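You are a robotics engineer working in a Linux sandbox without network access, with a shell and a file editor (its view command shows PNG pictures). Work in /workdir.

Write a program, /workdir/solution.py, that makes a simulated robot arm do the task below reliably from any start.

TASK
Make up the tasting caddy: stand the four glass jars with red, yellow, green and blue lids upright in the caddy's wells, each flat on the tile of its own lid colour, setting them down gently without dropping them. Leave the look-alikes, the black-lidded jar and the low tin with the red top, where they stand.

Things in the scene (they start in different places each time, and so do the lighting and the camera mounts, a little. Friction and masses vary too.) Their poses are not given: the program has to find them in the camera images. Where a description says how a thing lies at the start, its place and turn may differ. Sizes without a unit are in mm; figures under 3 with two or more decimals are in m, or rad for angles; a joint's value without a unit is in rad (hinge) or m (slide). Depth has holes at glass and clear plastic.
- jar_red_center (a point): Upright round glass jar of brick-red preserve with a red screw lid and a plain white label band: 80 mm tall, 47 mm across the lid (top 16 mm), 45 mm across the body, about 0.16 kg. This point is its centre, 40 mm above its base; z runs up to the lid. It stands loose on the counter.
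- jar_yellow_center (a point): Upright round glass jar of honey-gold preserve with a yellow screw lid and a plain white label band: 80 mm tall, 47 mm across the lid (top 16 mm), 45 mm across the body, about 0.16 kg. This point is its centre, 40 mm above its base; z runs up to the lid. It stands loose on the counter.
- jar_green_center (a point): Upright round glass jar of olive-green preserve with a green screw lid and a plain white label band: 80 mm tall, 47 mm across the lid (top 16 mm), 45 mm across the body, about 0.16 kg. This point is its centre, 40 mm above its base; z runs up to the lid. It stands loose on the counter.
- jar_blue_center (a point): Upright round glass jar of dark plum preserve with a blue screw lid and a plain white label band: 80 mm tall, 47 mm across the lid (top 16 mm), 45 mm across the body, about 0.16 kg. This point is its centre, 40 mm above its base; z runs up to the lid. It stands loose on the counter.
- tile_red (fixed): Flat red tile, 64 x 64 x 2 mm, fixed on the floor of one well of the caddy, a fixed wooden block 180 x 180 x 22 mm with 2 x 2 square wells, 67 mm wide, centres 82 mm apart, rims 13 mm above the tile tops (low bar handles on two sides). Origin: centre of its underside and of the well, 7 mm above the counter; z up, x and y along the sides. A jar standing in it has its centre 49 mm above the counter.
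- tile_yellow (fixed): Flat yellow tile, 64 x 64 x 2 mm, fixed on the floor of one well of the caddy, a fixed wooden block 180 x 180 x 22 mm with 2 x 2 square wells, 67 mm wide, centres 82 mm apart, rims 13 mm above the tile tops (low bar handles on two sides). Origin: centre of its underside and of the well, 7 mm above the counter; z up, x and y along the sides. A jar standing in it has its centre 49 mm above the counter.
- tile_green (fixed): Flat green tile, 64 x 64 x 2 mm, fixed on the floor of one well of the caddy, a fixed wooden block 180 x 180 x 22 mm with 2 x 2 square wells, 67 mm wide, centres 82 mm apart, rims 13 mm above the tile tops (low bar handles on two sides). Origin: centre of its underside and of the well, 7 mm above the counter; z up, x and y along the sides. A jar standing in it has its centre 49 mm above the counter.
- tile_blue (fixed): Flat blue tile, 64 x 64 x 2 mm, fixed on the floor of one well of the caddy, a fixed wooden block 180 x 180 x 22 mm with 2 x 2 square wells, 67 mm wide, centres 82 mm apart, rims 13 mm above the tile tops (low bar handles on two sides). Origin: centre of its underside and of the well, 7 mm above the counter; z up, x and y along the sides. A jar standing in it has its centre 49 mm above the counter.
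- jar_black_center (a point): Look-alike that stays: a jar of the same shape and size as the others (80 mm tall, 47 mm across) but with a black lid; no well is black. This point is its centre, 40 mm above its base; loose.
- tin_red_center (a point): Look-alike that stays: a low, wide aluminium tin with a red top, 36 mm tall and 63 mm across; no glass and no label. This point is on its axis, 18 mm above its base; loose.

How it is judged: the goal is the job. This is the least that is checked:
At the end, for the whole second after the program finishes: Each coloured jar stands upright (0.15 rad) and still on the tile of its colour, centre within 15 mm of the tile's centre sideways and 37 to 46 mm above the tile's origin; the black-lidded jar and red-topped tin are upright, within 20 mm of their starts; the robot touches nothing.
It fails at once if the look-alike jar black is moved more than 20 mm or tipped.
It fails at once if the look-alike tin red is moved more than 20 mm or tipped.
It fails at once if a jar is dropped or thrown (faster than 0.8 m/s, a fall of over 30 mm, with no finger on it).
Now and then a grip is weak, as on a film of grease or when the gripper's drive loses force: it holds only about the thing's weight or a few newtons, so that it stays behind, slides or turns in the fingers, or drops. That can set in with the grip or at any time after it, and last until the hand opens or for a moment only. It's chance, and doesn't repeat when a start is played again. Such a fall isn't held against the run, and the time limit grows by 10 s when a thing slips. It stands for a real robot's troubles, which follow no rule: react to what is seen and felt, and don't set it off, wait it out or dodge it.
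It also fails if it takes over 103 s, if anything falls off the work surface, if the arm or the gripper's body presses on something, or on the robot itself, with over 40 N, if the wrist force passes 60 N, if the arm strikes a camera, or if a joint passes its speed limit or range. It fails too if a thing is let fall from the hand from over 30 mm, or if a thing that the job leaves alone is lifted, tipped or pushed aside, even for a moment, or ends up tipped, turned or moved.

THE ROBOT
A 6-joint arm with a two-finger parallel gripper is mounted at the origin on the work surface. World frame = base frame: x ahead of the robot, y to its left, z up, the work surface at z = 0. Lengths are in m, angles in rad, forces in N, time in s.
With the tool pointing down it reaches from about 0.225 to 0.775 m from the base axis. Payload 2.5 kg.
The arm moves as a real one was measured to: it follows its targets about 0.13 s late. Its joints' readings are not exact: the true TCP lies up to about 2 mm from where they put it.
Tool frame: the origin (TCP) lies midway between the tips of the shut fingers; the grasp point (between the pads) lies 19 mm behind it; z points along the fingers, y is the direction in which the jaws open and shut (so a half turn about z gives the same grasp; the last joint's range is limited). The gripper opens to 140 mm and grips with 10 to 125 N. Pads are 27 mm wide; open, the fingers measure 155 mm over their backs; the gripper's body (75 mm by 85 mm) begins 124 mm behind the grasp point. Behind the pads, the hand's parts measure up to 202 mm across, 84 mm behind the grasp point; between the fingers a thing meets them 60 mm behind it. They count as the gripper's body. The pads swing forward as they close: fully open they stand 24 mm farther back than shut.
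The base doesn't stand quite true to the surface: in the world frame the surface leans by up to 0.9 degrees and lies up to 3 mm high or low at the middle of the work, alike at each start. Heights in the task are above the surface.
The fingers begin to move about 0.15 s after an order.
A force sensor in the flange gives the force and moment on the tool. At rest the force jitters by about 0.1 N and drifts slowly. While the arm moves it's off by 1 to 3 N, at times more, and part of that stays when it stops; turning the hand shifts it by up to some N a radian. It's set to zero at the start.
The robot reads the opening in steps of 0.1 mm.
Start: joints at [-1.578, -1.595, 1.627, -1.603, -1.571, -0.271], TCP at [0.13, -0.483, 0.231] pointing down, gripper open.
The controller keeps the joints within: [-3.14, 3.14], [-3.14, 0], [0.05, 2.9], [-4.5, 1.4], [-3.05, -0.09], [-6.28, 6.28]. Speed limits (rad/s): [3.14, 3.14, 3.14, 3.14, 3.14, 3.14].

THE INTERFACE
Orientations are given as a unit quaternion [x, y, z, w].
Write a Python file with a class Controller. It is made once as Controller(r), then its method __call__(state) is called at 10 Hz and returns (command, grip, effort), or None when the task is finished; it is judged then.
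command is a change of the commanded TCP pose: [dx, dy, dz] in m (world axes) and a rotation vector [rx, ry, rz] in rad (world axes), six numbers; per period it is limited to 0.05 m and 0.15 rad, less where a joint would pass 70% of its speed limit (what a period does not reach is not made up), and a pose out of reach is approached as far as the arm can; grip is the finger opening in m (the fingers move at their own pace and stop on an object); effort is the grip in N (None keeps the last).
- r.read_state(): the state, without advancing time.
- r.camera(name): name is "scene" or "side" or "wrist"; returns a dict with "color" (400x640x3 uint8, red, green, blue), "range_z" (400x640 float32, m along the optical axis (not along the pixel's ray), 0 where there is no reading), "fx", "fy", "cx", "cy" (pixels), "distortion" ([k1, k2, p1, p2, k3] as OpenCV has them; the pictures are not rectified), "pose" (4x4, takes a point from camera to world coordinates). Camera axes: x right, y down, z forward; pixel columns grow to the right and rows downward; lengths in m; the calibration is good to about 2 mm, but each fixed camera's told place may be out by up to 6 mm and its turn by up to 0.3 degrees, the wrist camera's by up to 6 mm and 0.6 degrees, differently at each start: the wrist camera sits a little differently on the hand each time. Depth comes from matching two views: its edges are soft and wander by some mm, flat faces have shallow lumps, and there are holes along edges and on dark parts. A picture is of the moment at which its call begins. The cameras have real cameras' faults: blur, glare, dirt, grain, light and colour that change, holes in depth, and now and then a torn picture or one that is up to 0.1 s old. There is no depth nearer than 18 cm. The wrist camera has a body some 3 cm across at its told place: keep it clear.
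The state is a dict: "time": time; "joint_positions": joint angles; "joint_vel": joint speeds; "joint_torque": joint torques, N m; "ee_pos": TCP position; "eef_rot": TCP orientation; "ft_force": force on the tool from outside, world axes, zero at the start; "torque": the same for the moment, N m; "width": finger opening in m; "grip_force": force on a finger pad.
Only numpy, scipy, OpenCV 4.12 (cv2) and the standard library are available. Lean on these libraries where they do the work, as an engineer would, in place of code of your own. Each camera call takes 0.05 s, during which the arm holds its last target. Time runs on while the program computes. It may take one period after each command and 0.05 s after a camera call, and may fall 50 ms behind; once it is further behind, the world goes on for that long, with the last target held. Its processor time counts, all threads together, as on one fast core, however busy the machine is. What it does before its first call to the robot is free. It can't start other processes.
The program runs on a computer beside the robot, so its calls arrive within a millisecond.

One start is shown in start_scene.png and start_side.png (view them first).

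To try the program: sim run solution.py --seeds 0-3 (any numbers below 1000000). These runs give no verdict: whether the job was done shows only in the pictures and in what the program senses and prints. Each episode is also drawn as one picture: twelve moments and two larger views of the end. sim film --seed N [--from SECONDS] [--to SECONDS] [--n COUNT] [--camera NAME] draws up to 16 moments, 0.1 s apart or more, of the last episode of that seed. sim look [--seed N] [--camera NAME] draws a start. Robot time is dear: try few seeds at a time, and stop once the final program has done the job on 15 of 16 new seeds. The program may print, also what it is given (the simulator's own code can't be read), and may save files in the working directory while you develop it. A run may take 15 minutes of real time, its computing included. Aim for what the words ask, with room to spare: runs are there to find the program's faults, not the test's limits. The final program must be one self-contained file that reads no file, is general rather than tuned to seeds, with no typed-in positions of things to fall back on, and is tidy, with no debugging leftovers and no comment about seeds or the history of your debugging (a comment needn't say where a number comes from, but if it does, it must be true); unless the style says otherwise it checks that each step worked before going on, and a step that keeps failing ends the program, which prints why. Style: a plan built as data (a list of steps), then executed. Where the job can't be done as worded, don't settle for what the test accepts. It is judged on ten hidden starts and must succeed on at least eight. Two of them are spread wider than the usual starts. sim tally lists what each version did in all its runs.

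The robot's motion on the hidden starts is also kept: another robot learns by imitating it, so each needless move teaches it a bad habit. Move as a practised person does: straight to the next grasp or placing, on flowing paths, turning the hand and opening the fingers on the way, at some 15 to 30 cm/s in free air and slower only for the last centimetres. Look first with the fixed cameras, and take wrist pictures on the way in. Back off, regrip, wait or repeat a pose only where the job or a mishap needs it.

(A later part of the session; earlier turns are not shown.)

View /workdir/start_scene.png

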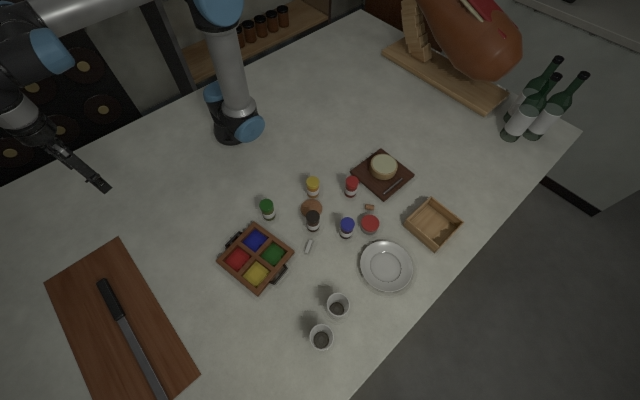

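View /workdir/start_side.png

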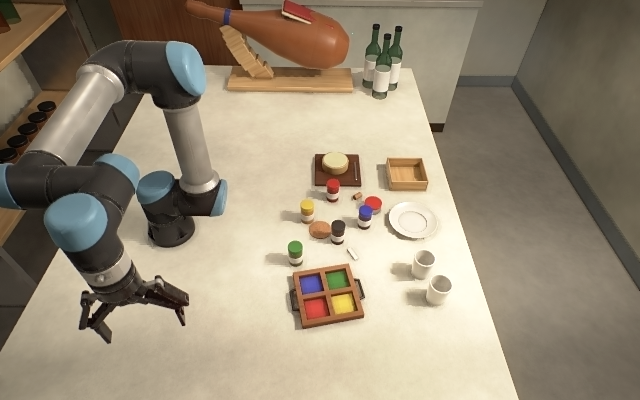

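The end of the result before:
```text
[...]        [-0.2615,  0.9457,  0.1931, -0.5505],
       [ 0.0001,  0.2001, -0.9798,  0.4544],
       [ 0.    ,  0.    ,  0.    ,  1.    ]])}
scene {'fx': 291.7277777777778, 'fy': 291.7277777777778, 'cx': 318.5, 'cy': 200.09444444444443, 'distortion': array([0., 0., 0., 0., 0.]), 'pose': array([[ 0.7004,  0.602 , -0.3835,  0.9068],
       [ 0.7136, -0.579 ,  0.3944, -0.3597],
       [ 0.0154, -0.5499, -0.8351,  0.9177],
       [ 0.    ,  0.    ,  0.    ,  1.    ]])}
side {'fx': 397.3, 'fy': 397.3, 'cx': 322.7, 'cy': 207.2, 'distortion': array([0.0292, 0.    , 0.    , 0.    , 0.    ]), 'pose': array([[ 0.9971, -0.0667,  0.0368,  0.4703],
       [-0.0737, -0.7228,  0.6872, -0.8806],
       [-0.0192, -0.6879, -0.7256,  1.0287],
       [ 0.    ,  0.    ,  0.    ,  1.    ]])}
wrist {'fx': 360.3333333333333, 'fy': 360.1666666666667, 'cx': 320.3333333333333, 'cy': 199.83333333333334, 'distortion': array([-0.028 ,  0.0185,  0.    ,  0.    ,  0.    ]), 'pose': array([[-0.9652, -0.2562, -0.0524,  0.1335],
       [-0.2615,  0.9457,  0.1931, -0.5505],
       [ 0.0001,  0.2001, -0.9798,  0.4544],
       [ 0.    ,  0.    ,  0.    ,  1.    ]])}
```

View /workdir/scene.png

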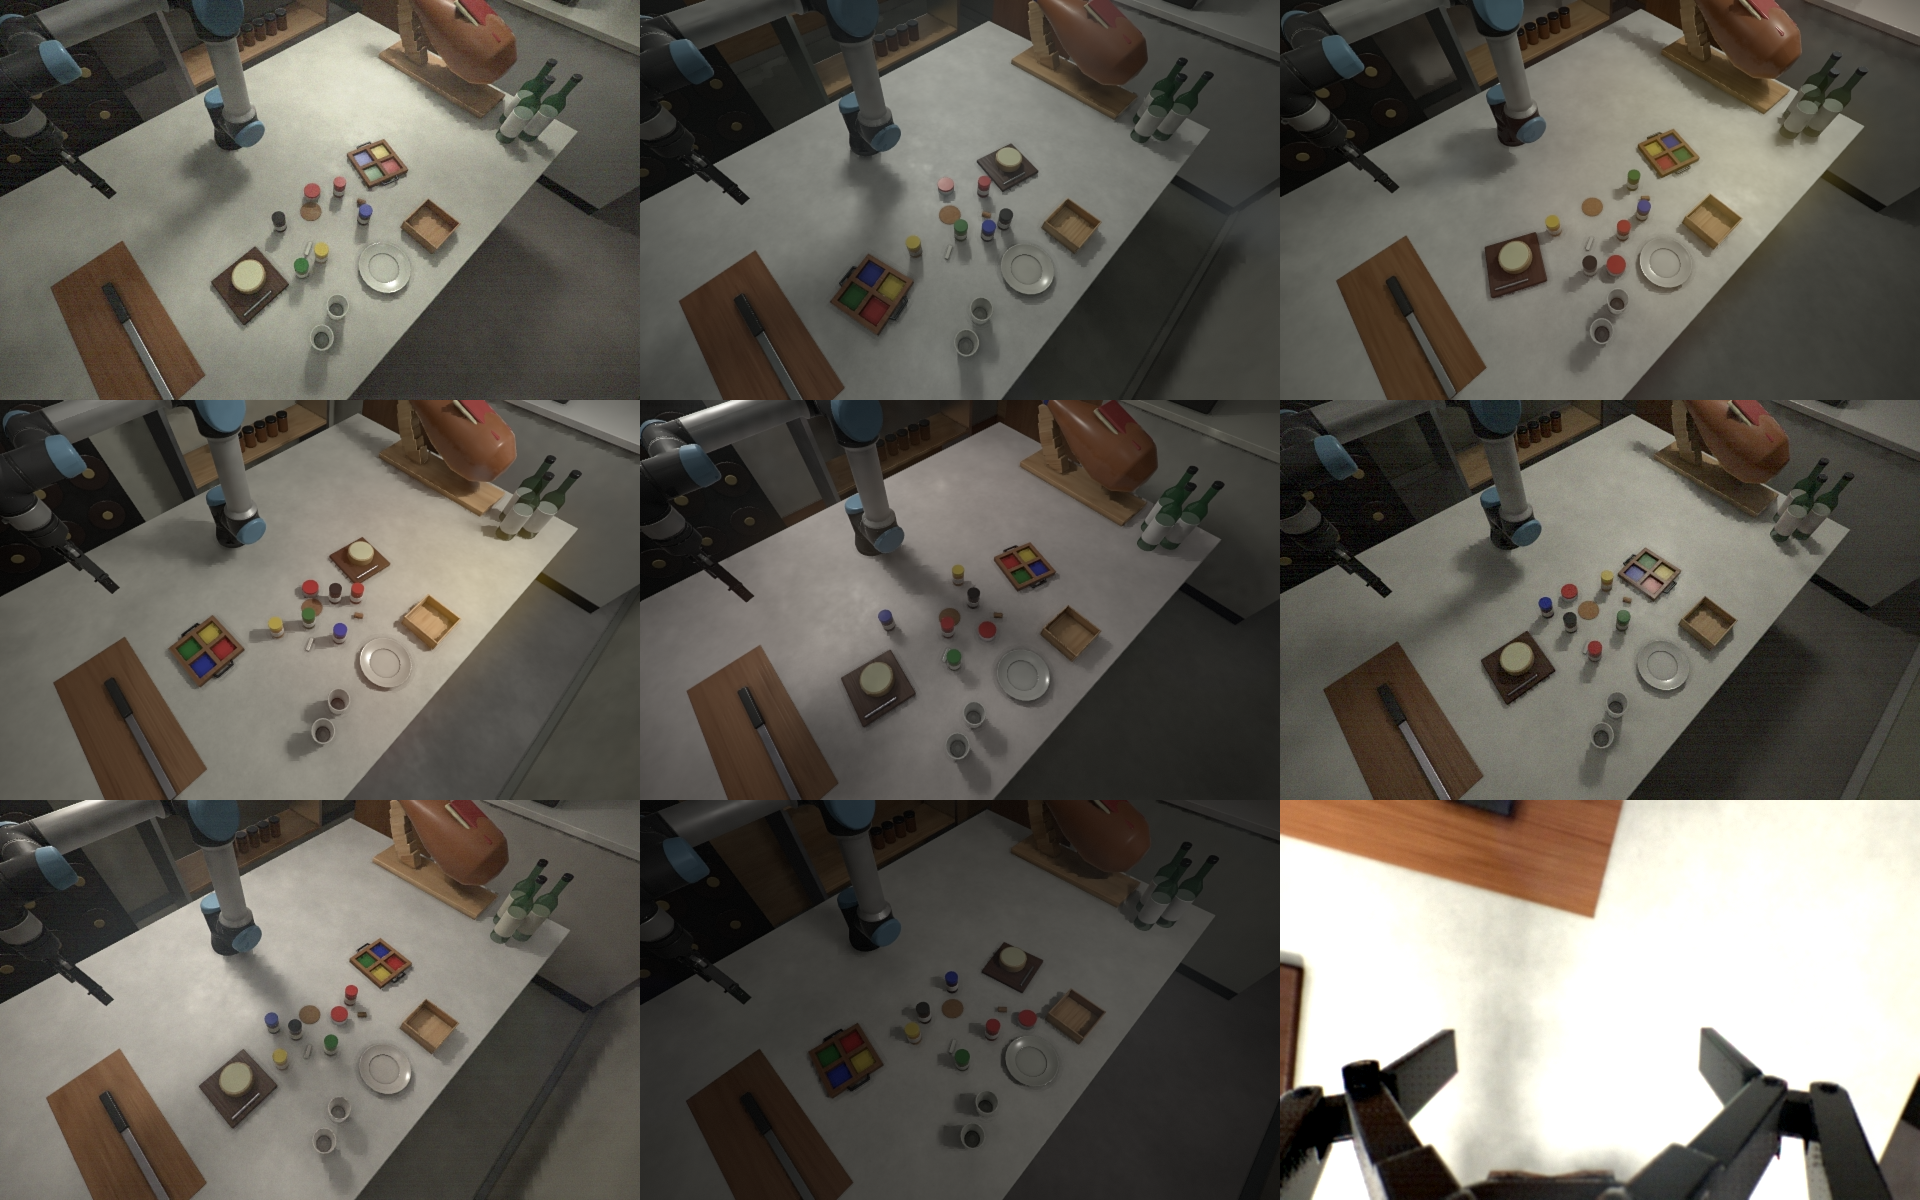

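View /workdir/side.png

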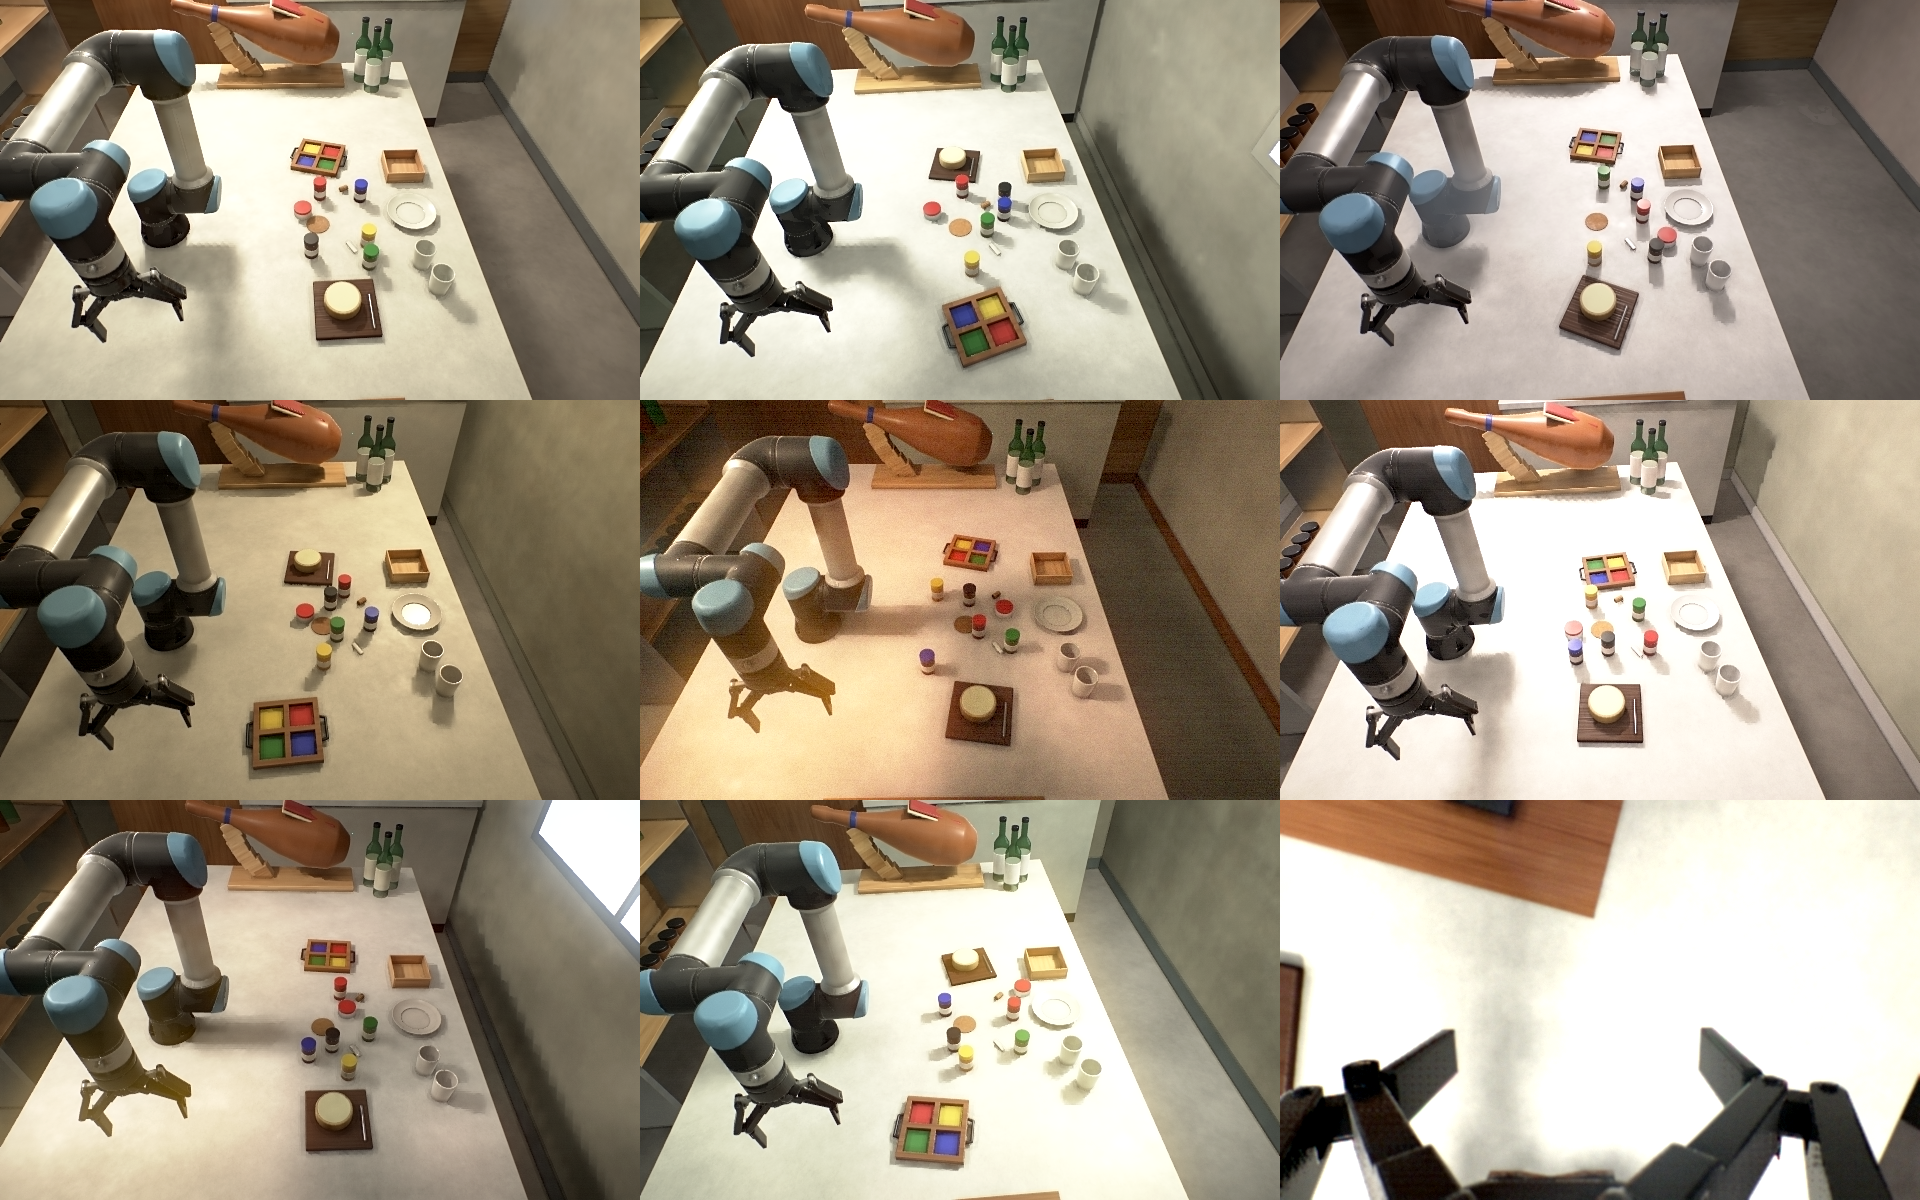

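```bash
cd /workdir; cat > v2.py <<'E'
import pickle,numpy as np,cv2
from scipy.spatial.transform import Rotation as R
np.set_printoptions(precision=4,suppress=True)
D=[pickle.load(open(f'data/s{i}.pkl','rb')) for i in range(8)]
def cloud(c):
    K=np.array([[c['fx'],0,c['cx']],[0,c['fy'],c['cy']],[0,0,1]])
    uv=np.stack(np.meshgrid(np.arange(640.),np.arange(400.)),-1).reshape(-1,1,2)
    n=cv2.undistortPoints(uv,K,c['distortion']).reshape(400,640,2)
    P=np.dstack([n,np.ones((400,640))])*c['range_z'][...,None]
    return P@c['pose'][:3,:3].T+c['pose'][:3,3]
rows=[]
for d in D:
  row=[]
  for n in ['scene','side','wrist']:
    c=d[n][0];P=cloud(c)
    m=(c['range_z']>0)&(abs(P[...,2])<.03)
    if n!='wrist': m&=(P[...,0]>.2)&(P[...,0]<.75)&(abs(P[...,1])<.45)
    Q=P[m]
    for t in (.02,.01,.006,.005):
        A=np.c_[Q[:,0]-.5,Q[:,1],np.ones(len(Q))];co=np.linalg.lstsq(A,Q[:,2],rcond=None)[0];r=Q[:,2]-A@co;Q=Q[abs(r)<t]
    print(n,co,r.std(),end=' | ')
    if n=='wrist':continue
    h=P[...,2]-(co[0]*(P[...,0]-.5)+co[1]*P[...,1]+co[2])
    im=cv2.applyColorMap(np.clip((h+.01)/.11*255,0,255).astype('u1'),cv2.COLORMAP_TURBO);im[c['range_z']==0]=0
    sl=(slice(125,345),slice(180,430)) if n=='scene' else (slice(130,350),slice(230,480))
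    row+=[cv2.resize(x[sl],None,fx=2,fy=2,interpolation=cv2.INTER_NEAREST) for x in (c['color'][:,:,::-1],im)]
  print()
  rows.append(np.hstack(row))
cv2.imwrite('a.png',np.vstack([rows[i] for i in (0,4,5)]))
s=D[0]['state'];T=np.eye(4);T[:3,:3]=R.from_quat(s['eef_rot']).as_matrix();T[:3,3]=s['ee_pos']
print(T);print(np.linalg.inv(T)@D[0]['wrist'][0]['pose'])
E
python3 v2.py
```

View /workdir/a.png

```text
scene [-0.0018  0.0151  0.0048] 0.002610437933480776 | side [-0.002   0.015   0.0025] 0.0025786652575714637 | wrist [0.01   0.0091 0.0051] 0.0011268200575489254 | 
scene [0.0016 0.0138 0.0011] 0.0026148005407248243 | side [-0.0001  0.0102 -0.0018] 0.002667511241730617 | wrist [0.0039 0.0086 0.0008] 0.0011184714684347298 | 
scene [ 0.0022  0.0173 -0.0045] 0.0025651647410145128 | side [0.0068 0.0134 0.0014] 0.0026160464438502043 | wrist [-0.0016  0.0041 -0.0069] 0.0011233296860605412 | 
scene [0.0015 0.0093 0.0011] 0.002619452681184239 | side [-0.0003  0.0053 -0.0051] 0.002637910828840047 | wrist [0.0066 0.0096 0.0045] 0.0012191226299642726 | 
scene [-0.0017  0.013   0.0048] 0.002578844311718422 | side [-0.0014  0.015   0.005 ] 0.002673753953298302 | wrist [ 0.0034  0.0085 -0.004 ] 0.0011355992797062254 | 
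scene [-0.001   0.0105  0.0003] 0.002577214519461109 | side [0.0016 0.0156 0.0027] 0.0026120724188457775 | wrist [ 0.0022  0.0048 -0.0027] 0.001109901007705369 | 
scene [0.0035 0.012  0.0033] 0.002608636540614035 | side [0.0069 0.0117 0.0038] 0.002623944118557216 | wrist [0.0048 0.0091 0.0071] 0.0011114680916775913 | 
scene [-0.0031  0.0123  0.003 ] 0.002560286980650011 | side [-0.0005  0.0108  0.0052] 0.002666676392661913 | wrist [-0.0009  0.0111  0.0025] 0.0012763381660803896 | 
[[ 0.2608 -0.9654 -0.      0.1304]
 [-0.9654 -0.2608  0.     -0.4827]
 [-0.      0.     -1.      0.2312]
 [ 0.      0.      0.      1.    ]]
[[ 0.0008 -0.9798 -0.2001  0.0663]
 [ 1.      0.0007  0.0003  0.0147]
 [-0.0001 -0.2001  0.9798 -0.2232]
 [ 0.      0.      0.      1.    ]]
```

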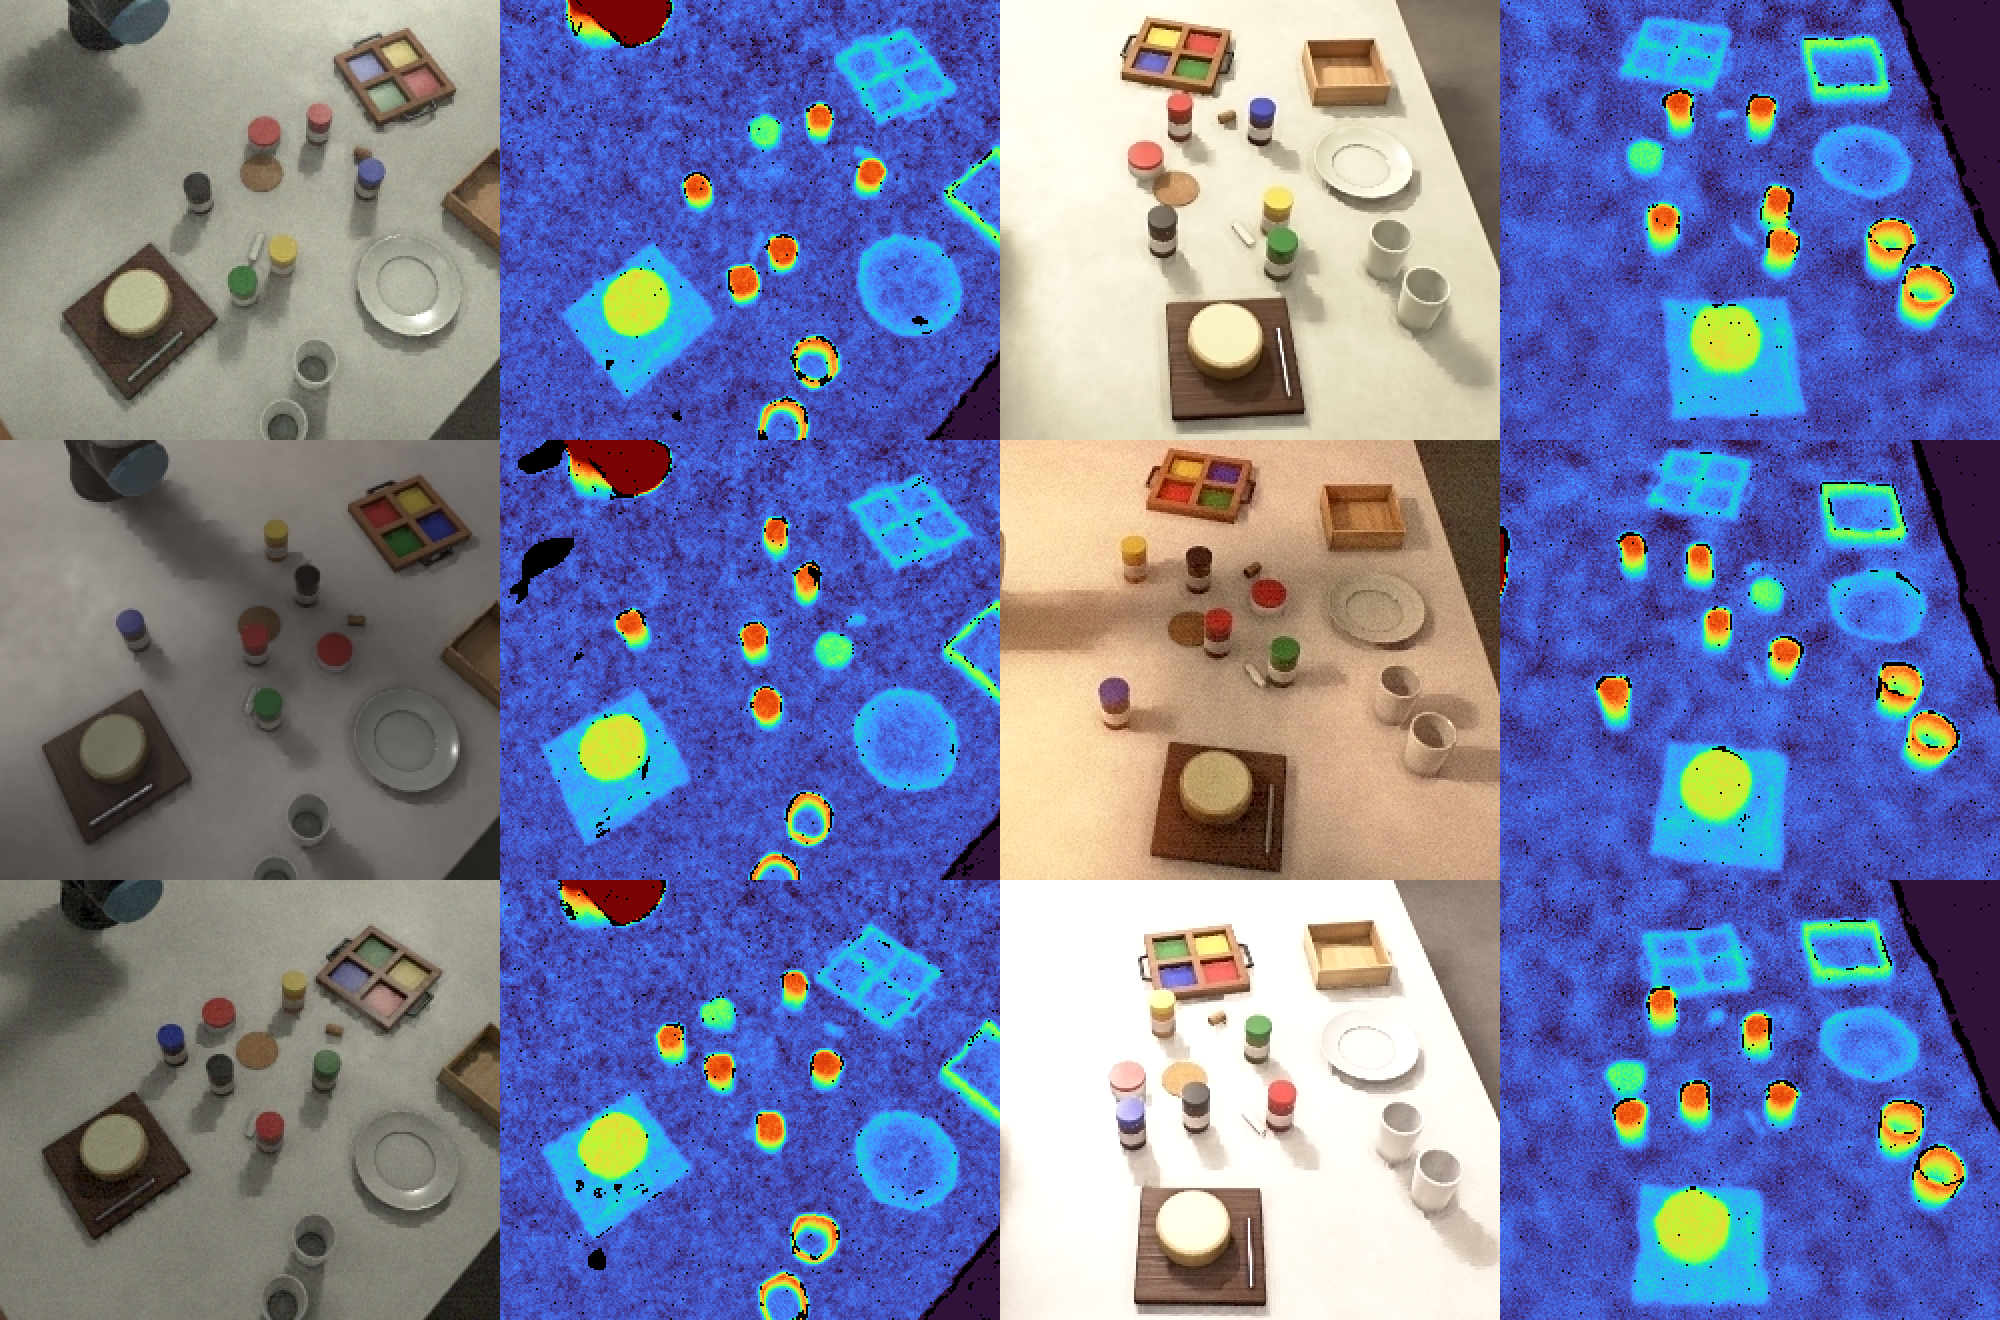

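```bash
cd /workdir; cat > v3.py <<'E'
import pickle,numpy as np,cv2
D=[pickle.load(open(f'data/s{i}.pkl','rb')) for i in range(8)]
rows=[]
for d in D:
    c=d['wrist'][0]
    z=cv2.applyColorMap(np.clip((c['range_z']-.15)/.4*255,0,255).astype('u1'),cv2.COLORMAP_TURBO)
    rows.append(np.hstack([cv2.resize(x[195:300,100:500],None,fx=2,fy=2,interpolation=0) for x in (c['color'][:,:,::-1],z)]))
    print([np.round(np.median(abs(d[n][0]['range_z']-d[n][1]['range_z'])[150:300,250:400]),4) for n in('scene','side')])
cv2.imwrite('a.png',np.vstack(rows))
E
python3 v3.py
```

View /workdir/a.png

```text
[np.float32(0.0029), np.float32(0.0032)]
[np.float32(0.0029), np.float32(0.0031)]
[np.float32(0.0028), np.float32(0.0033)]
[np.float32(0.0028), np.float32(0.0033)]
[np.float32(0.0029), np.float32(0.0033)]
[np.float32(0.0029), np.float32(0.0034)]
[np.float32(0.0029), np.float32(0.0033)]
[np.float32(0.0027), np.float32(0.0033)]
```

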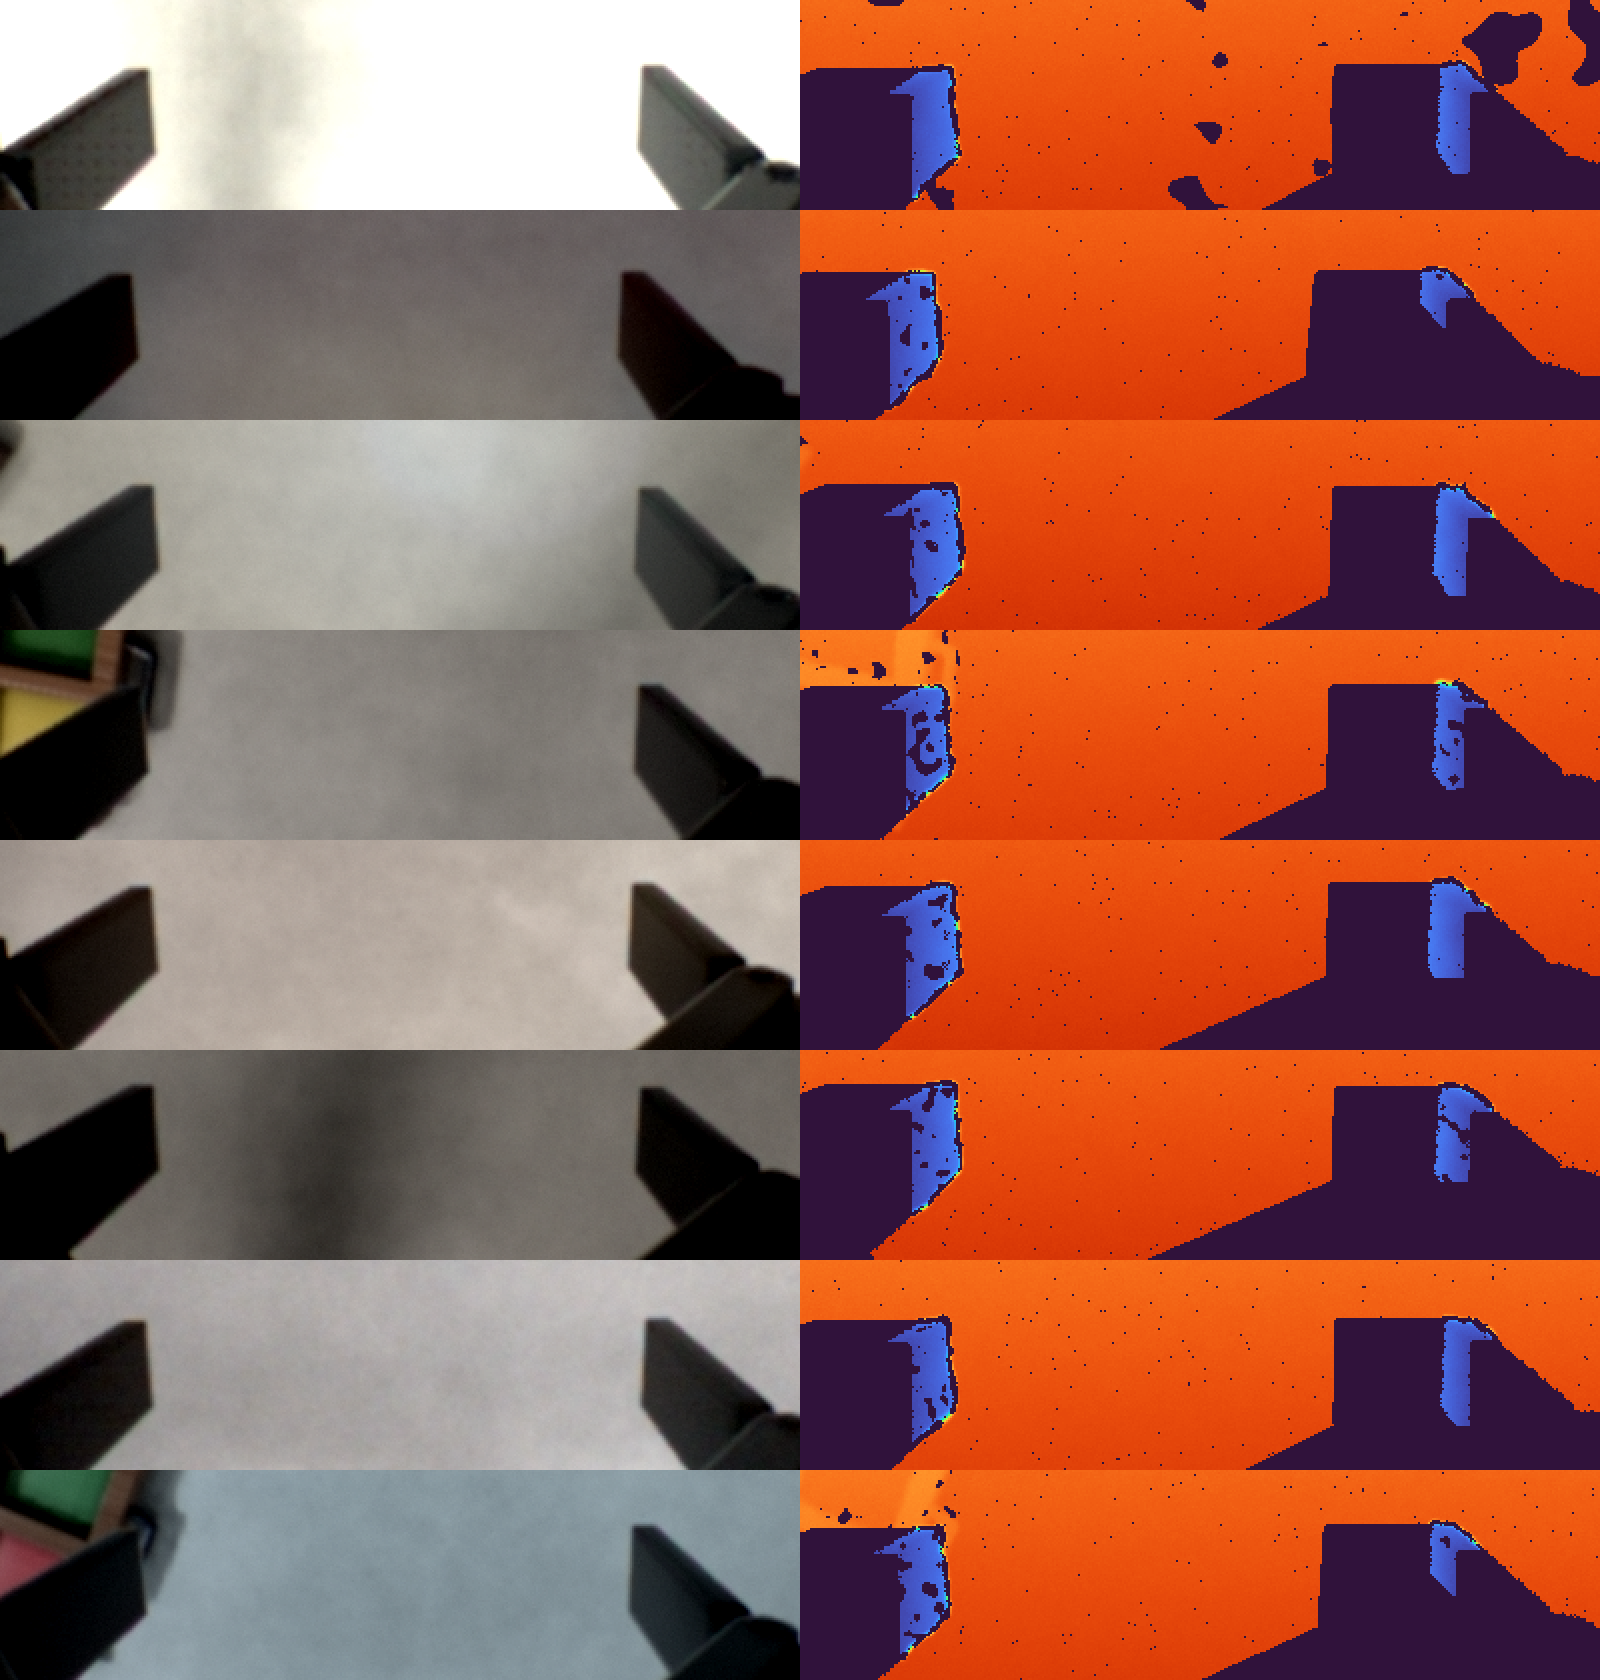

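```bash
cd /workdir; cat > p1.py <<'E'
import itertools
from dataclasses import dataclass

import cv2
import numpy as np
from scipy import ndimage, optimize
from scipy.spatial.transform import Rotation

cv2.setNumThreads(1)

COLOURS = ("red", "yellow", "green", "blue")
HUES = dict(zip(COLOURS, np.radians([0.0, 50.0, 128.0, 234.0])))
JAR_HEIGHT, LID_RADIUS, LID_HEIGHT = 0.080, 0.0235, 0.016
CADDY_HALF, WELL_HALF, WELL_OFFSET = 0.090, 0.0335, 0.041
RIM_TOP, TILE_TOP = 0.022, 0.009
WELLS = WELL_OFFSET * np.array([[1, 1], [-1, 1], [-1, -1], [1, -1]])
UP = np.array([0.0, 0.0, 1.0])
CELL = 0.004
GRID = np.stack(np.meshgrid(np.arange(0.10, 0.86, CELL), np.arange(-0.62, 0.62, CELL), indexing="ij"), -1)

def turn2(angle):
    c, s = np.cos(angle), np.sin(angle)
    return np.array([[c, -s], [s, c]])

def at_height(xy, z):
    xy = np.asarray(xy, float)
    return np.concatenate([xy, np.full(xy.shape[:-1] + (1,), z)], -1)

def disc(radius, step):
    n = int(radius / step)
    pts = step * np.mgrid[-n:n + 1, -n:n + 1].reshape(2, -1).T
    return pts[np.hypot(*pts.T) <= radius]

def chroma(rgb):
    r, g, b = np.moveaxis(rgb, -1, 0)
    return (r - (g + b) / 2 + 0.866j * (g - b)) / (rgb.max(-1) + 0.08)

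def likeness(rgb, colour):
    c = chroma(rgb) * np.exp(-1j * HUES[colour])
    return c.real - 1.5 * abs(c.imag)

class View:
    _rays = {}
    def __init__(self, shots):
        shot = shots[0]
        self.K = np.array([[shot["fx"], 0, shot["cx"]], [0, shot["fy"], shot["cy"]], [0, 0, 1]])
        self.distortion = np.asarray(shot["distortion"], float)
        self.R, self.origin = np.array(shot["pose"][:3, :3]), np.array(shot["pose"][:3, 3])
        self.rgb = np.median([s["color"] for s in shots], 0).astype(np.float32) / 255
        self.depth = np.median([s["range_z"] for s in shots], 0)
        key = self.K.tobytes()
        if key not in self._rays:
            h, w = self.depth.shape
            px = np.mgrid[:h, :w][::-1].reshape(2, -1).T.astype(np.float32)
            self._rays[key] = at_height(cv2.undistortPoints(px[:, None], self.K, self.distortion).reshape(h, w, 2), 1)
        self.rays = self._rays[key]
    def cloud(self):
        return (self.rays * self.depth[..., None]) @ self.R.T + self.origin
    def project(self, points):
        p = (points - self.origin) @ self.R
        n = p[..., :2] / p[..., 2:]
        r2 = (n ** 2).sum(-1, keepdims=True)
        k1, k2, _, _, k3 = self.distortion
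        return n * (1 + r2 * (k1 + r2 * (k2 + r2 * k3))) * np.diag(self.K)[:2] + self.K[:2, 2]
    def sample(self, points, image=None):
        px = self.project(points).astype(np.float32)
        image = self.rgb if image is None else image
        out = cv2.remap(image, px.reshape(-1, px.shape[-2], 2), None, cv2.INTER_LINEAR)
        return out.reshape(px.shape[:-1] + image.shape[2:])
    def plane(self):
        p = self.cloud()[::2, ::2]
        p = p[(abs(p[..., 2]) < 0.03) & (p[..., 0] > 0.1) & (np.hypot(p[..., 0], p[..., 1]) < 0.8)]
        A = at_height(p[:, :2], 1)
        keep = np.ones(len(p), bool)
        for tol in (0.012, 0.007, 0.005, 0.005):
            fit = np.linalg.lstsq(A[keep], p[keep, 2], rcond=None)[0]
            keep = abs(A @ fit - p[:, 2]) < tol
        return fit

def lean_of(plane):
    return Rotation.from_rotvec([plane[1], -plane[0], 0])

def level(views):
    planes = [v.plane() for v in views]
    mean = np.mean(planes, 0)
    lean, lift = lean_of(mean), mean[2] * UP
    for v, p in zip(views, planes):
        height = lean_of(p).inv().apply(v.origin - p[2] * UP)[2]
        v.origin = at_height(lean.inv().apply(v.origin - lift)[:2], height)
        v.R = lean_of(p).inv().as_matrix() @ v.R
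        c = v.cloud()
        m = (abs(c[..., 2]) < .004) & (c[..., 0] > .25) & (np.hypot(c[..., 0], c[..., 1]) < .75)
        v.rgb /= np.median(v.rgb[m], 0)
    return lean, lift

def height_map(view):
    p = view.cloud()[view.depth > 0]
    ij = np.rint((p[:, :2] - GRID[0, 0]) / CELL).astype(int)
    ok = ((ij >= 0) & (ij < GRID.shape[:2])).all(1) & (p[:, 2] < 0.15)
    top = np.full(GRID.shape[:2], -1, np.float32)
    np.maximum.at(top, tuple(ij[ok].T), p[ok, 2].astype(np.float32))
    return np.where(top > -1, top, cv2.dilate(top, np.ones((3, 3))))

def caddy_profile(xy):
    a = abs(xy)
    return np.where(a.max(-1) > CADDY_HALF, 0, np.where(abs(a - WELL_OFFSET).max(-1) < WELL_HALF, TILE_TOP, RIM_TOP))

def survey(views):
    maps = np.array([height_map(v) for v in views])
    seen = maps > -0.02
    H = cv2.medianBlur(((maps * seen).sum(0) / np.maximum(seen.sum(0), 1)).astype(np.float32), 3)
    n = 27
    patch = CELL * np.moveaxis(np.mgrid[-n:n + 1, -n:n + 1], 0, -1)
    best = []
    low = np.where(H > 0.035, 0.005, H).astype(np.float32)
    for yaw in np.radians(np.arange(-45, 45, 5)):
        t = cv2.GaussianBlur(caddy_profile(patch @ turn2(yaw)).astype(np.float32), (0, 0), 1)
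        s = cv2.matchTemplate(low, t, cv2.TM_CCOEFF_NORMED)
        i, j = np.unravel_index(s.argmax(), s.shape)
        best.append((s[i, j], GRID[i + n, j + n], yaw,s))
    sc, c, yaw,_ = max(best, key=lambda b: b[0])
    S=np.max([b[3] for b in best],0); S[np.linalg.norm(GRID[n:-n,n:-n]-c,axis=-1)<.12]=0
    out = [(round(float(sc),2), round(float(S.max()),2),c, np.degrees(yaw))]
    for w in c + WELLS @ turn2(yaw).T:
        out.append(('tile', [(lambda z:(int(np.degrees(np.angle(z))),round(float(abs(z)),2)))(chroma(np.median(v.sample(at_height(w + disc(.02, .004), TILE_TOP)), 0))) for v in views]))
    lab, k = ndimage.label(cv2.medianBlur(maps.max(0),3) > 0.066)
    for i in range(1, k + 1):
        m = lab == i
        if m.sum() < 30: continue
        xy = GRID[m].mean(0)
        out.append((int(m.sum()), xy, [(lambda z:(int(np.degrees(np.angle(z))),round(float(abs(z)),2)))(chroma(np.median(v.sample(at_height(xy + disc(.014, .003), JAR_HEIGHT)), 0))) for v in views]))
    return H, out
if __name__=='__main__':
    import pickle,time
    np.set_printoptions(precision=4,suppress=True)
    Hs=[]
    for i in range(8):
        d=pickle.load(open(f'data/s{i}.pkl','rb'));t=time.process_time()
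        vs=[View(d[n]) for n in('scene','side')];level(vs)
        H,o=survey(vs);print(i,time.process_time()-t,d['wrist'][0]['pose'][:3,3]);[print('  ',x) for x in o];Hs.append(H)
    im=np.vstack([np.hstack(Hs[i:i+2]) for i in (0,2,4,6)])
    cv2.imwrite('a.png',cv2.resize(cv2.applyColorMap(np.clip((im+.01)/.11*255,0,255).astype('u1'),cv2.COLORMAP_TURBO),None,fx=2,fy=2,interpolation=0))
E
python3 p1.py
```

View /workdir/a.png

```text
0 0.33647530699999995 [ 0.1335 -0.5505  0.4544]
   (0.86, 0.6, array([0.516, 0.352]), np.float64(-14.999999999999998))
   ('tile', [(-4, 0.31), (1, 0.55)])
   ('tile', [(47, 0.23), (53, 0.42)])
   ('tile', [(-123, 0.22), (-120, 0.46)])
   ('tile', [(131, 0.08), (109, 0.34)])
   (42, array([ 0.1181, -0.0518]), [(-135, 0.06), (-145, 0.03)])
   (105, array([ 0.1885, -0.0078]), [(-19, 0.01), (-139, 0.04)])
   (142, array([ 0.474 , -0.1129]), [(-101, 0.03), (7, 0.05)])
   (162, array([0.5128, 0.1445]), [(-4, 0.31), (0, 0.48)])
   (152, array([ 0.6529, -0.1631]), [(122, 0.35), (117, 0.38)])
   (153, array([ 0.6572, -0.0841]), [(50, 0.41), (54, 0.45)])
   (145, array([0.6565, 0.1261]), [(-123, 0.37), (-121, 0.51)])
   (217, array([ 0.8158, -0.1627]), [(150, 0.0), (61, 0.05)])
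   (114, array([ 0.8358, -0.2539]), [(166, 0.03), (60, 0.04)])
1 0.276956046 [ 0.1335 -0.5505  0.4544]
   (0.92, 0.51, array([ 0.544, -0.356]), np.float64(14.999999999999998))
   ('tile', [(50, 0.46), (52, 0.49)])
   ('tile', [(-124, 0.49), (-124, 0.49)])
   ('tile', [(120, 0.35), (114, 0.38)])
   ('tile', [(0, 0.53), (2, 0.58)])
   (194, array([ 0.173 , -0.0226]), [(-147, 0.01), (-123, 0.05)])
   (148, array([ 0.5284, -0.1735]), [(50, 0.44), (56, 0.45)])
   (153, array([0.5275, 0.1642]), [(-1, 0.4), (1, 0.55)])
   (142, array([ 0.5942, -0.0225]), [(119, 0.25), (115, 0.39)])
   (334, array([0.6659, 0.0806]), [(83, 0.01), (6, 0.06)])
   (193, array([ 0.8208, -0.1646]), [(68, 0.04), (55, 0.09)])
   (123, array([ 0.8355, -0.2582]), [(79, 0.01), (52, 0.09)])
2 0.24533475500000002 [ 0.1335 -0.5505  0.4544]
   (0.83, 0.58, array([0.528, 0.408]), np.float64(-14.999999999999998))
   ('tile', [(86, 0.33), (99, 0.18)])
   ('tile', [(-117, 0.34), (-117, 0.33)])
   ('tile', [(52, 0.48), (55, 0.37)])
   ('tile', [(10, 0.49), (3, 0.32)])
   (37, array([ 0.1307, -0.0406]), [(-2, 0.11), (-55, 0.0)])
   (127, array([0.1923, 0.0015]), [(-150, 0.01), (-169, 0.01)])
   (153, array([ 0.4883, -0.1475]), [(50, 0.5), (54, 0.33)])
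   (164, array([0.5406, 0.192 ]), [(90, 0.37), (109, 0.13)])
   (151, array([0.6581, 0.1225]), [(-116, 0.36), (-120, 0.16)])
   (159, array([0.6634, 0.0185]), [(7, 0.54), (0, 0.06)])
   (165, array([ 0.6827, -0.1467]), [(17, 0.21), (17, 0.05)])
   (194, array([ 0.8219, -0.1544]), [(21, 0.05), (24, 0.04)])
   (106, array([ 0.8376, -0.2477]), [(-4, 0.02), (16, 0.04)])
3 0.2512362869999998 [ 0.1335 -0.5505  0.4544]
   (0.88, 0.44, array([ 0.388, -0.368]), np.float64(5.0))
   ('tile', [(-1, 0.58), (0, 0.58)])
   ('tile', [(52, 0.47), (50, 0.49)])
   ('tile', [(122, 0.42), (116, 0.38)])
   ('tile', [(-124, 0.6), (-123, 0.55)])
   (171, array([ 0.1734, -0.0249]), [(-164, 0.02), (28, 0.01)])
   (161, array([ 0.5001, -0.1473]), [(51, 0.45), (50, 0.45)])
   (153, array([0.5381, 0.0966]), [(5, 0.21), (30, 0.07)])
   (155, array([ 0.548 , -0.0432]), [(109, 0.34), (114, 0.31)])
   (146, array([0.5877, 0.1543]), [(2, 0.57), (1, 0.5)])
   (127, array([ 0.6658, -0.0068]), [(-115, 0.49), (-121, 0.4)])
   (204, array([ 0.8227, -0.1612]), [(9, 0.11), (34, 0.1)])
   (113, array([ 0.8361, -0.257 ]), [(7, 0.03), (35, 0.12)])
4 0.2710071169999999 [ 0.1335 -0.5505  0.4544]
   (0.85, 0.59, array([0.524, 0.388]), np.float64(-14.999999999999998))
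   ('tile', [(-123, 0.58), (-100, 0.49)])
   ('tile', [(53, 0.5), (52, 0.51)])
   ('tile', [(0, 0.6), (7, 0.65)])
   ('tile', [(118, 0.42), (81, 0.46)])
   (157, array([ 0.1842, -0.0108]), [(39, 0.04), (35, 0.11)])
   (148, array([ 0.3816, -0.179 ]), [(-122, 0.36), (-100, 0.37)])
   (156, array([0.3998, 0.137 ]), [(53, 0.47), (56, 0.48)])
   (140, array([0.515 , 0.1135]), [(19, 0.06), (19, 0.43)])
   (154, array([ 0.5429, -0.0375]), [(0, 0.52), (3, 0.61)])
   (148, array([ 0.6462, -0.1009]), [(122, 0.36), (111, 0.42)])
   (195, array([ 0.8155, -0.1625]), [(140, 0.02), (25, 0.1)])
   (123, array([ 0.8344, -0.2556]), [(145, 0.03), (26, 0.13)])
5 0.3236296150000002 [ 0.1335 -0.5505  0.4544]
   (0.82, 0.6, array([0.548, 0.296]), np.float64(5.0))
   ('tile', [(48, 0.23), (58, 0.4)])
   ('tile', [(121, 0.14), (102, 0.29)])
   ('tile', [(-122, 0.28), (-119, 0.44)])
   ('tile', [(-5, 0.18), (2, 0.51)])
   (181, array([ 0.1724, -0.0228]), [(-98, 0.01), (-120, 0.02)])
   (136, array([ 0.4094, -0.1108]), [(-124, 0.58), (-112, 0.22)])
   (156, array([0.4744, 0.1314]), [(49, 0.35), (59, 0.22)])
   (151, array([ 0.5137, -0.0862]), [(-116, 0.01), (23, 0.13)])
   (161, array([0.631 , 0.0523]), [(119, 0.2), (106, 0.3)])
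   (131, array([ 0.6508, -0.0999]), [(0, 0.55), (2, 0.53)])
   (173, array([ 0.8222, -0.1613]), [(93, 0.01), (21, 0.1)])
   (111, array([ 0.8355, -0.2557]), [(96, 0.02), (19, 0.11)])
6 0.2845434789999999 [ 0.1335 -0.5505  0.4544]
   (0.83, 0.6, array([0.532, 0.384]), np.float64(-5.0))
   ('tile', [(0, 0.59), (4, 0.65)])
   ('tile', [(-124, 0.57), (-105, 0.47)])
   ('tile', [(119, 0.38), (81, 0.44)])
   ('tile', [(49, 0.47), (49, 0.49)])
   (215, array([ 0.1727, -0.0239]), [(-147, 0.04), (78, 0.01)])
   (133, array([ 0.4618, -0.1204]), [(-125, 0.37), (-116, 0.52)])
   (136, array([ 0.5362, -0.0814]), [(-147, 0.07), (16, 0.27)])
   (156, array([0.572 , 0.1607]), [(0, 0.55), (3, 0.6)])
   (147, array([ 0.5819, -0.1883]), [(49, 0.4), (53, 0.5)])
   (155, array([ 0.659 , -0.0326]), [(121, 0.32), (103, 0.39)])
   (190, array([ 0.8231, -0.1598]), [(15, 0.03), (18, 0.04)])
   (94, array([ 0.8387, -0.2569]), [(29, 0.03), (21, 0.05)])
7 0.237334846 [ 0.1335 -0.5505  0.4544]
   (0.89, 0.51, array([ 0.388, -0.372]), np.float64(-10.0))
   ('tile', [(49, 0.53), (55, 0.47)])
   ('tile', [(0, 0.66), (2, 0.55)])
   ('tile', [(120, 0.47), (112, 0.34)])
   ('tile', [(-124, 0.65), (-120, 0.48)])
   (165, array([ 0.1893, -0.0051]), [(29, 0.0), (74, 0.01)])
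   (155, array([0.4378, 0.0692]), [(-124, 0.58), (-115, 0.41)])
   (156, array([ 0.4612, -0.0881]), [(22, 0.01), (29, 0.29)])
   (148, array([ 0.4927, -0.1638]), [(49, 0.48), (56, 0.45)])
   (139, array([ 0.6743, -0.1182]), [(121, 0.39), (94, 0.33)])
   (136, array([0.6727, 0.026 ]), [(-2, 0.56), (9, 0.49)])
   (190, array([ 0.8164, -0.1638]), [(75, 0.04), (52, 0.18)])
   (114, array([ 0.8332, -0.2515]), [(86, 0.02), (52, 0.17)])
```

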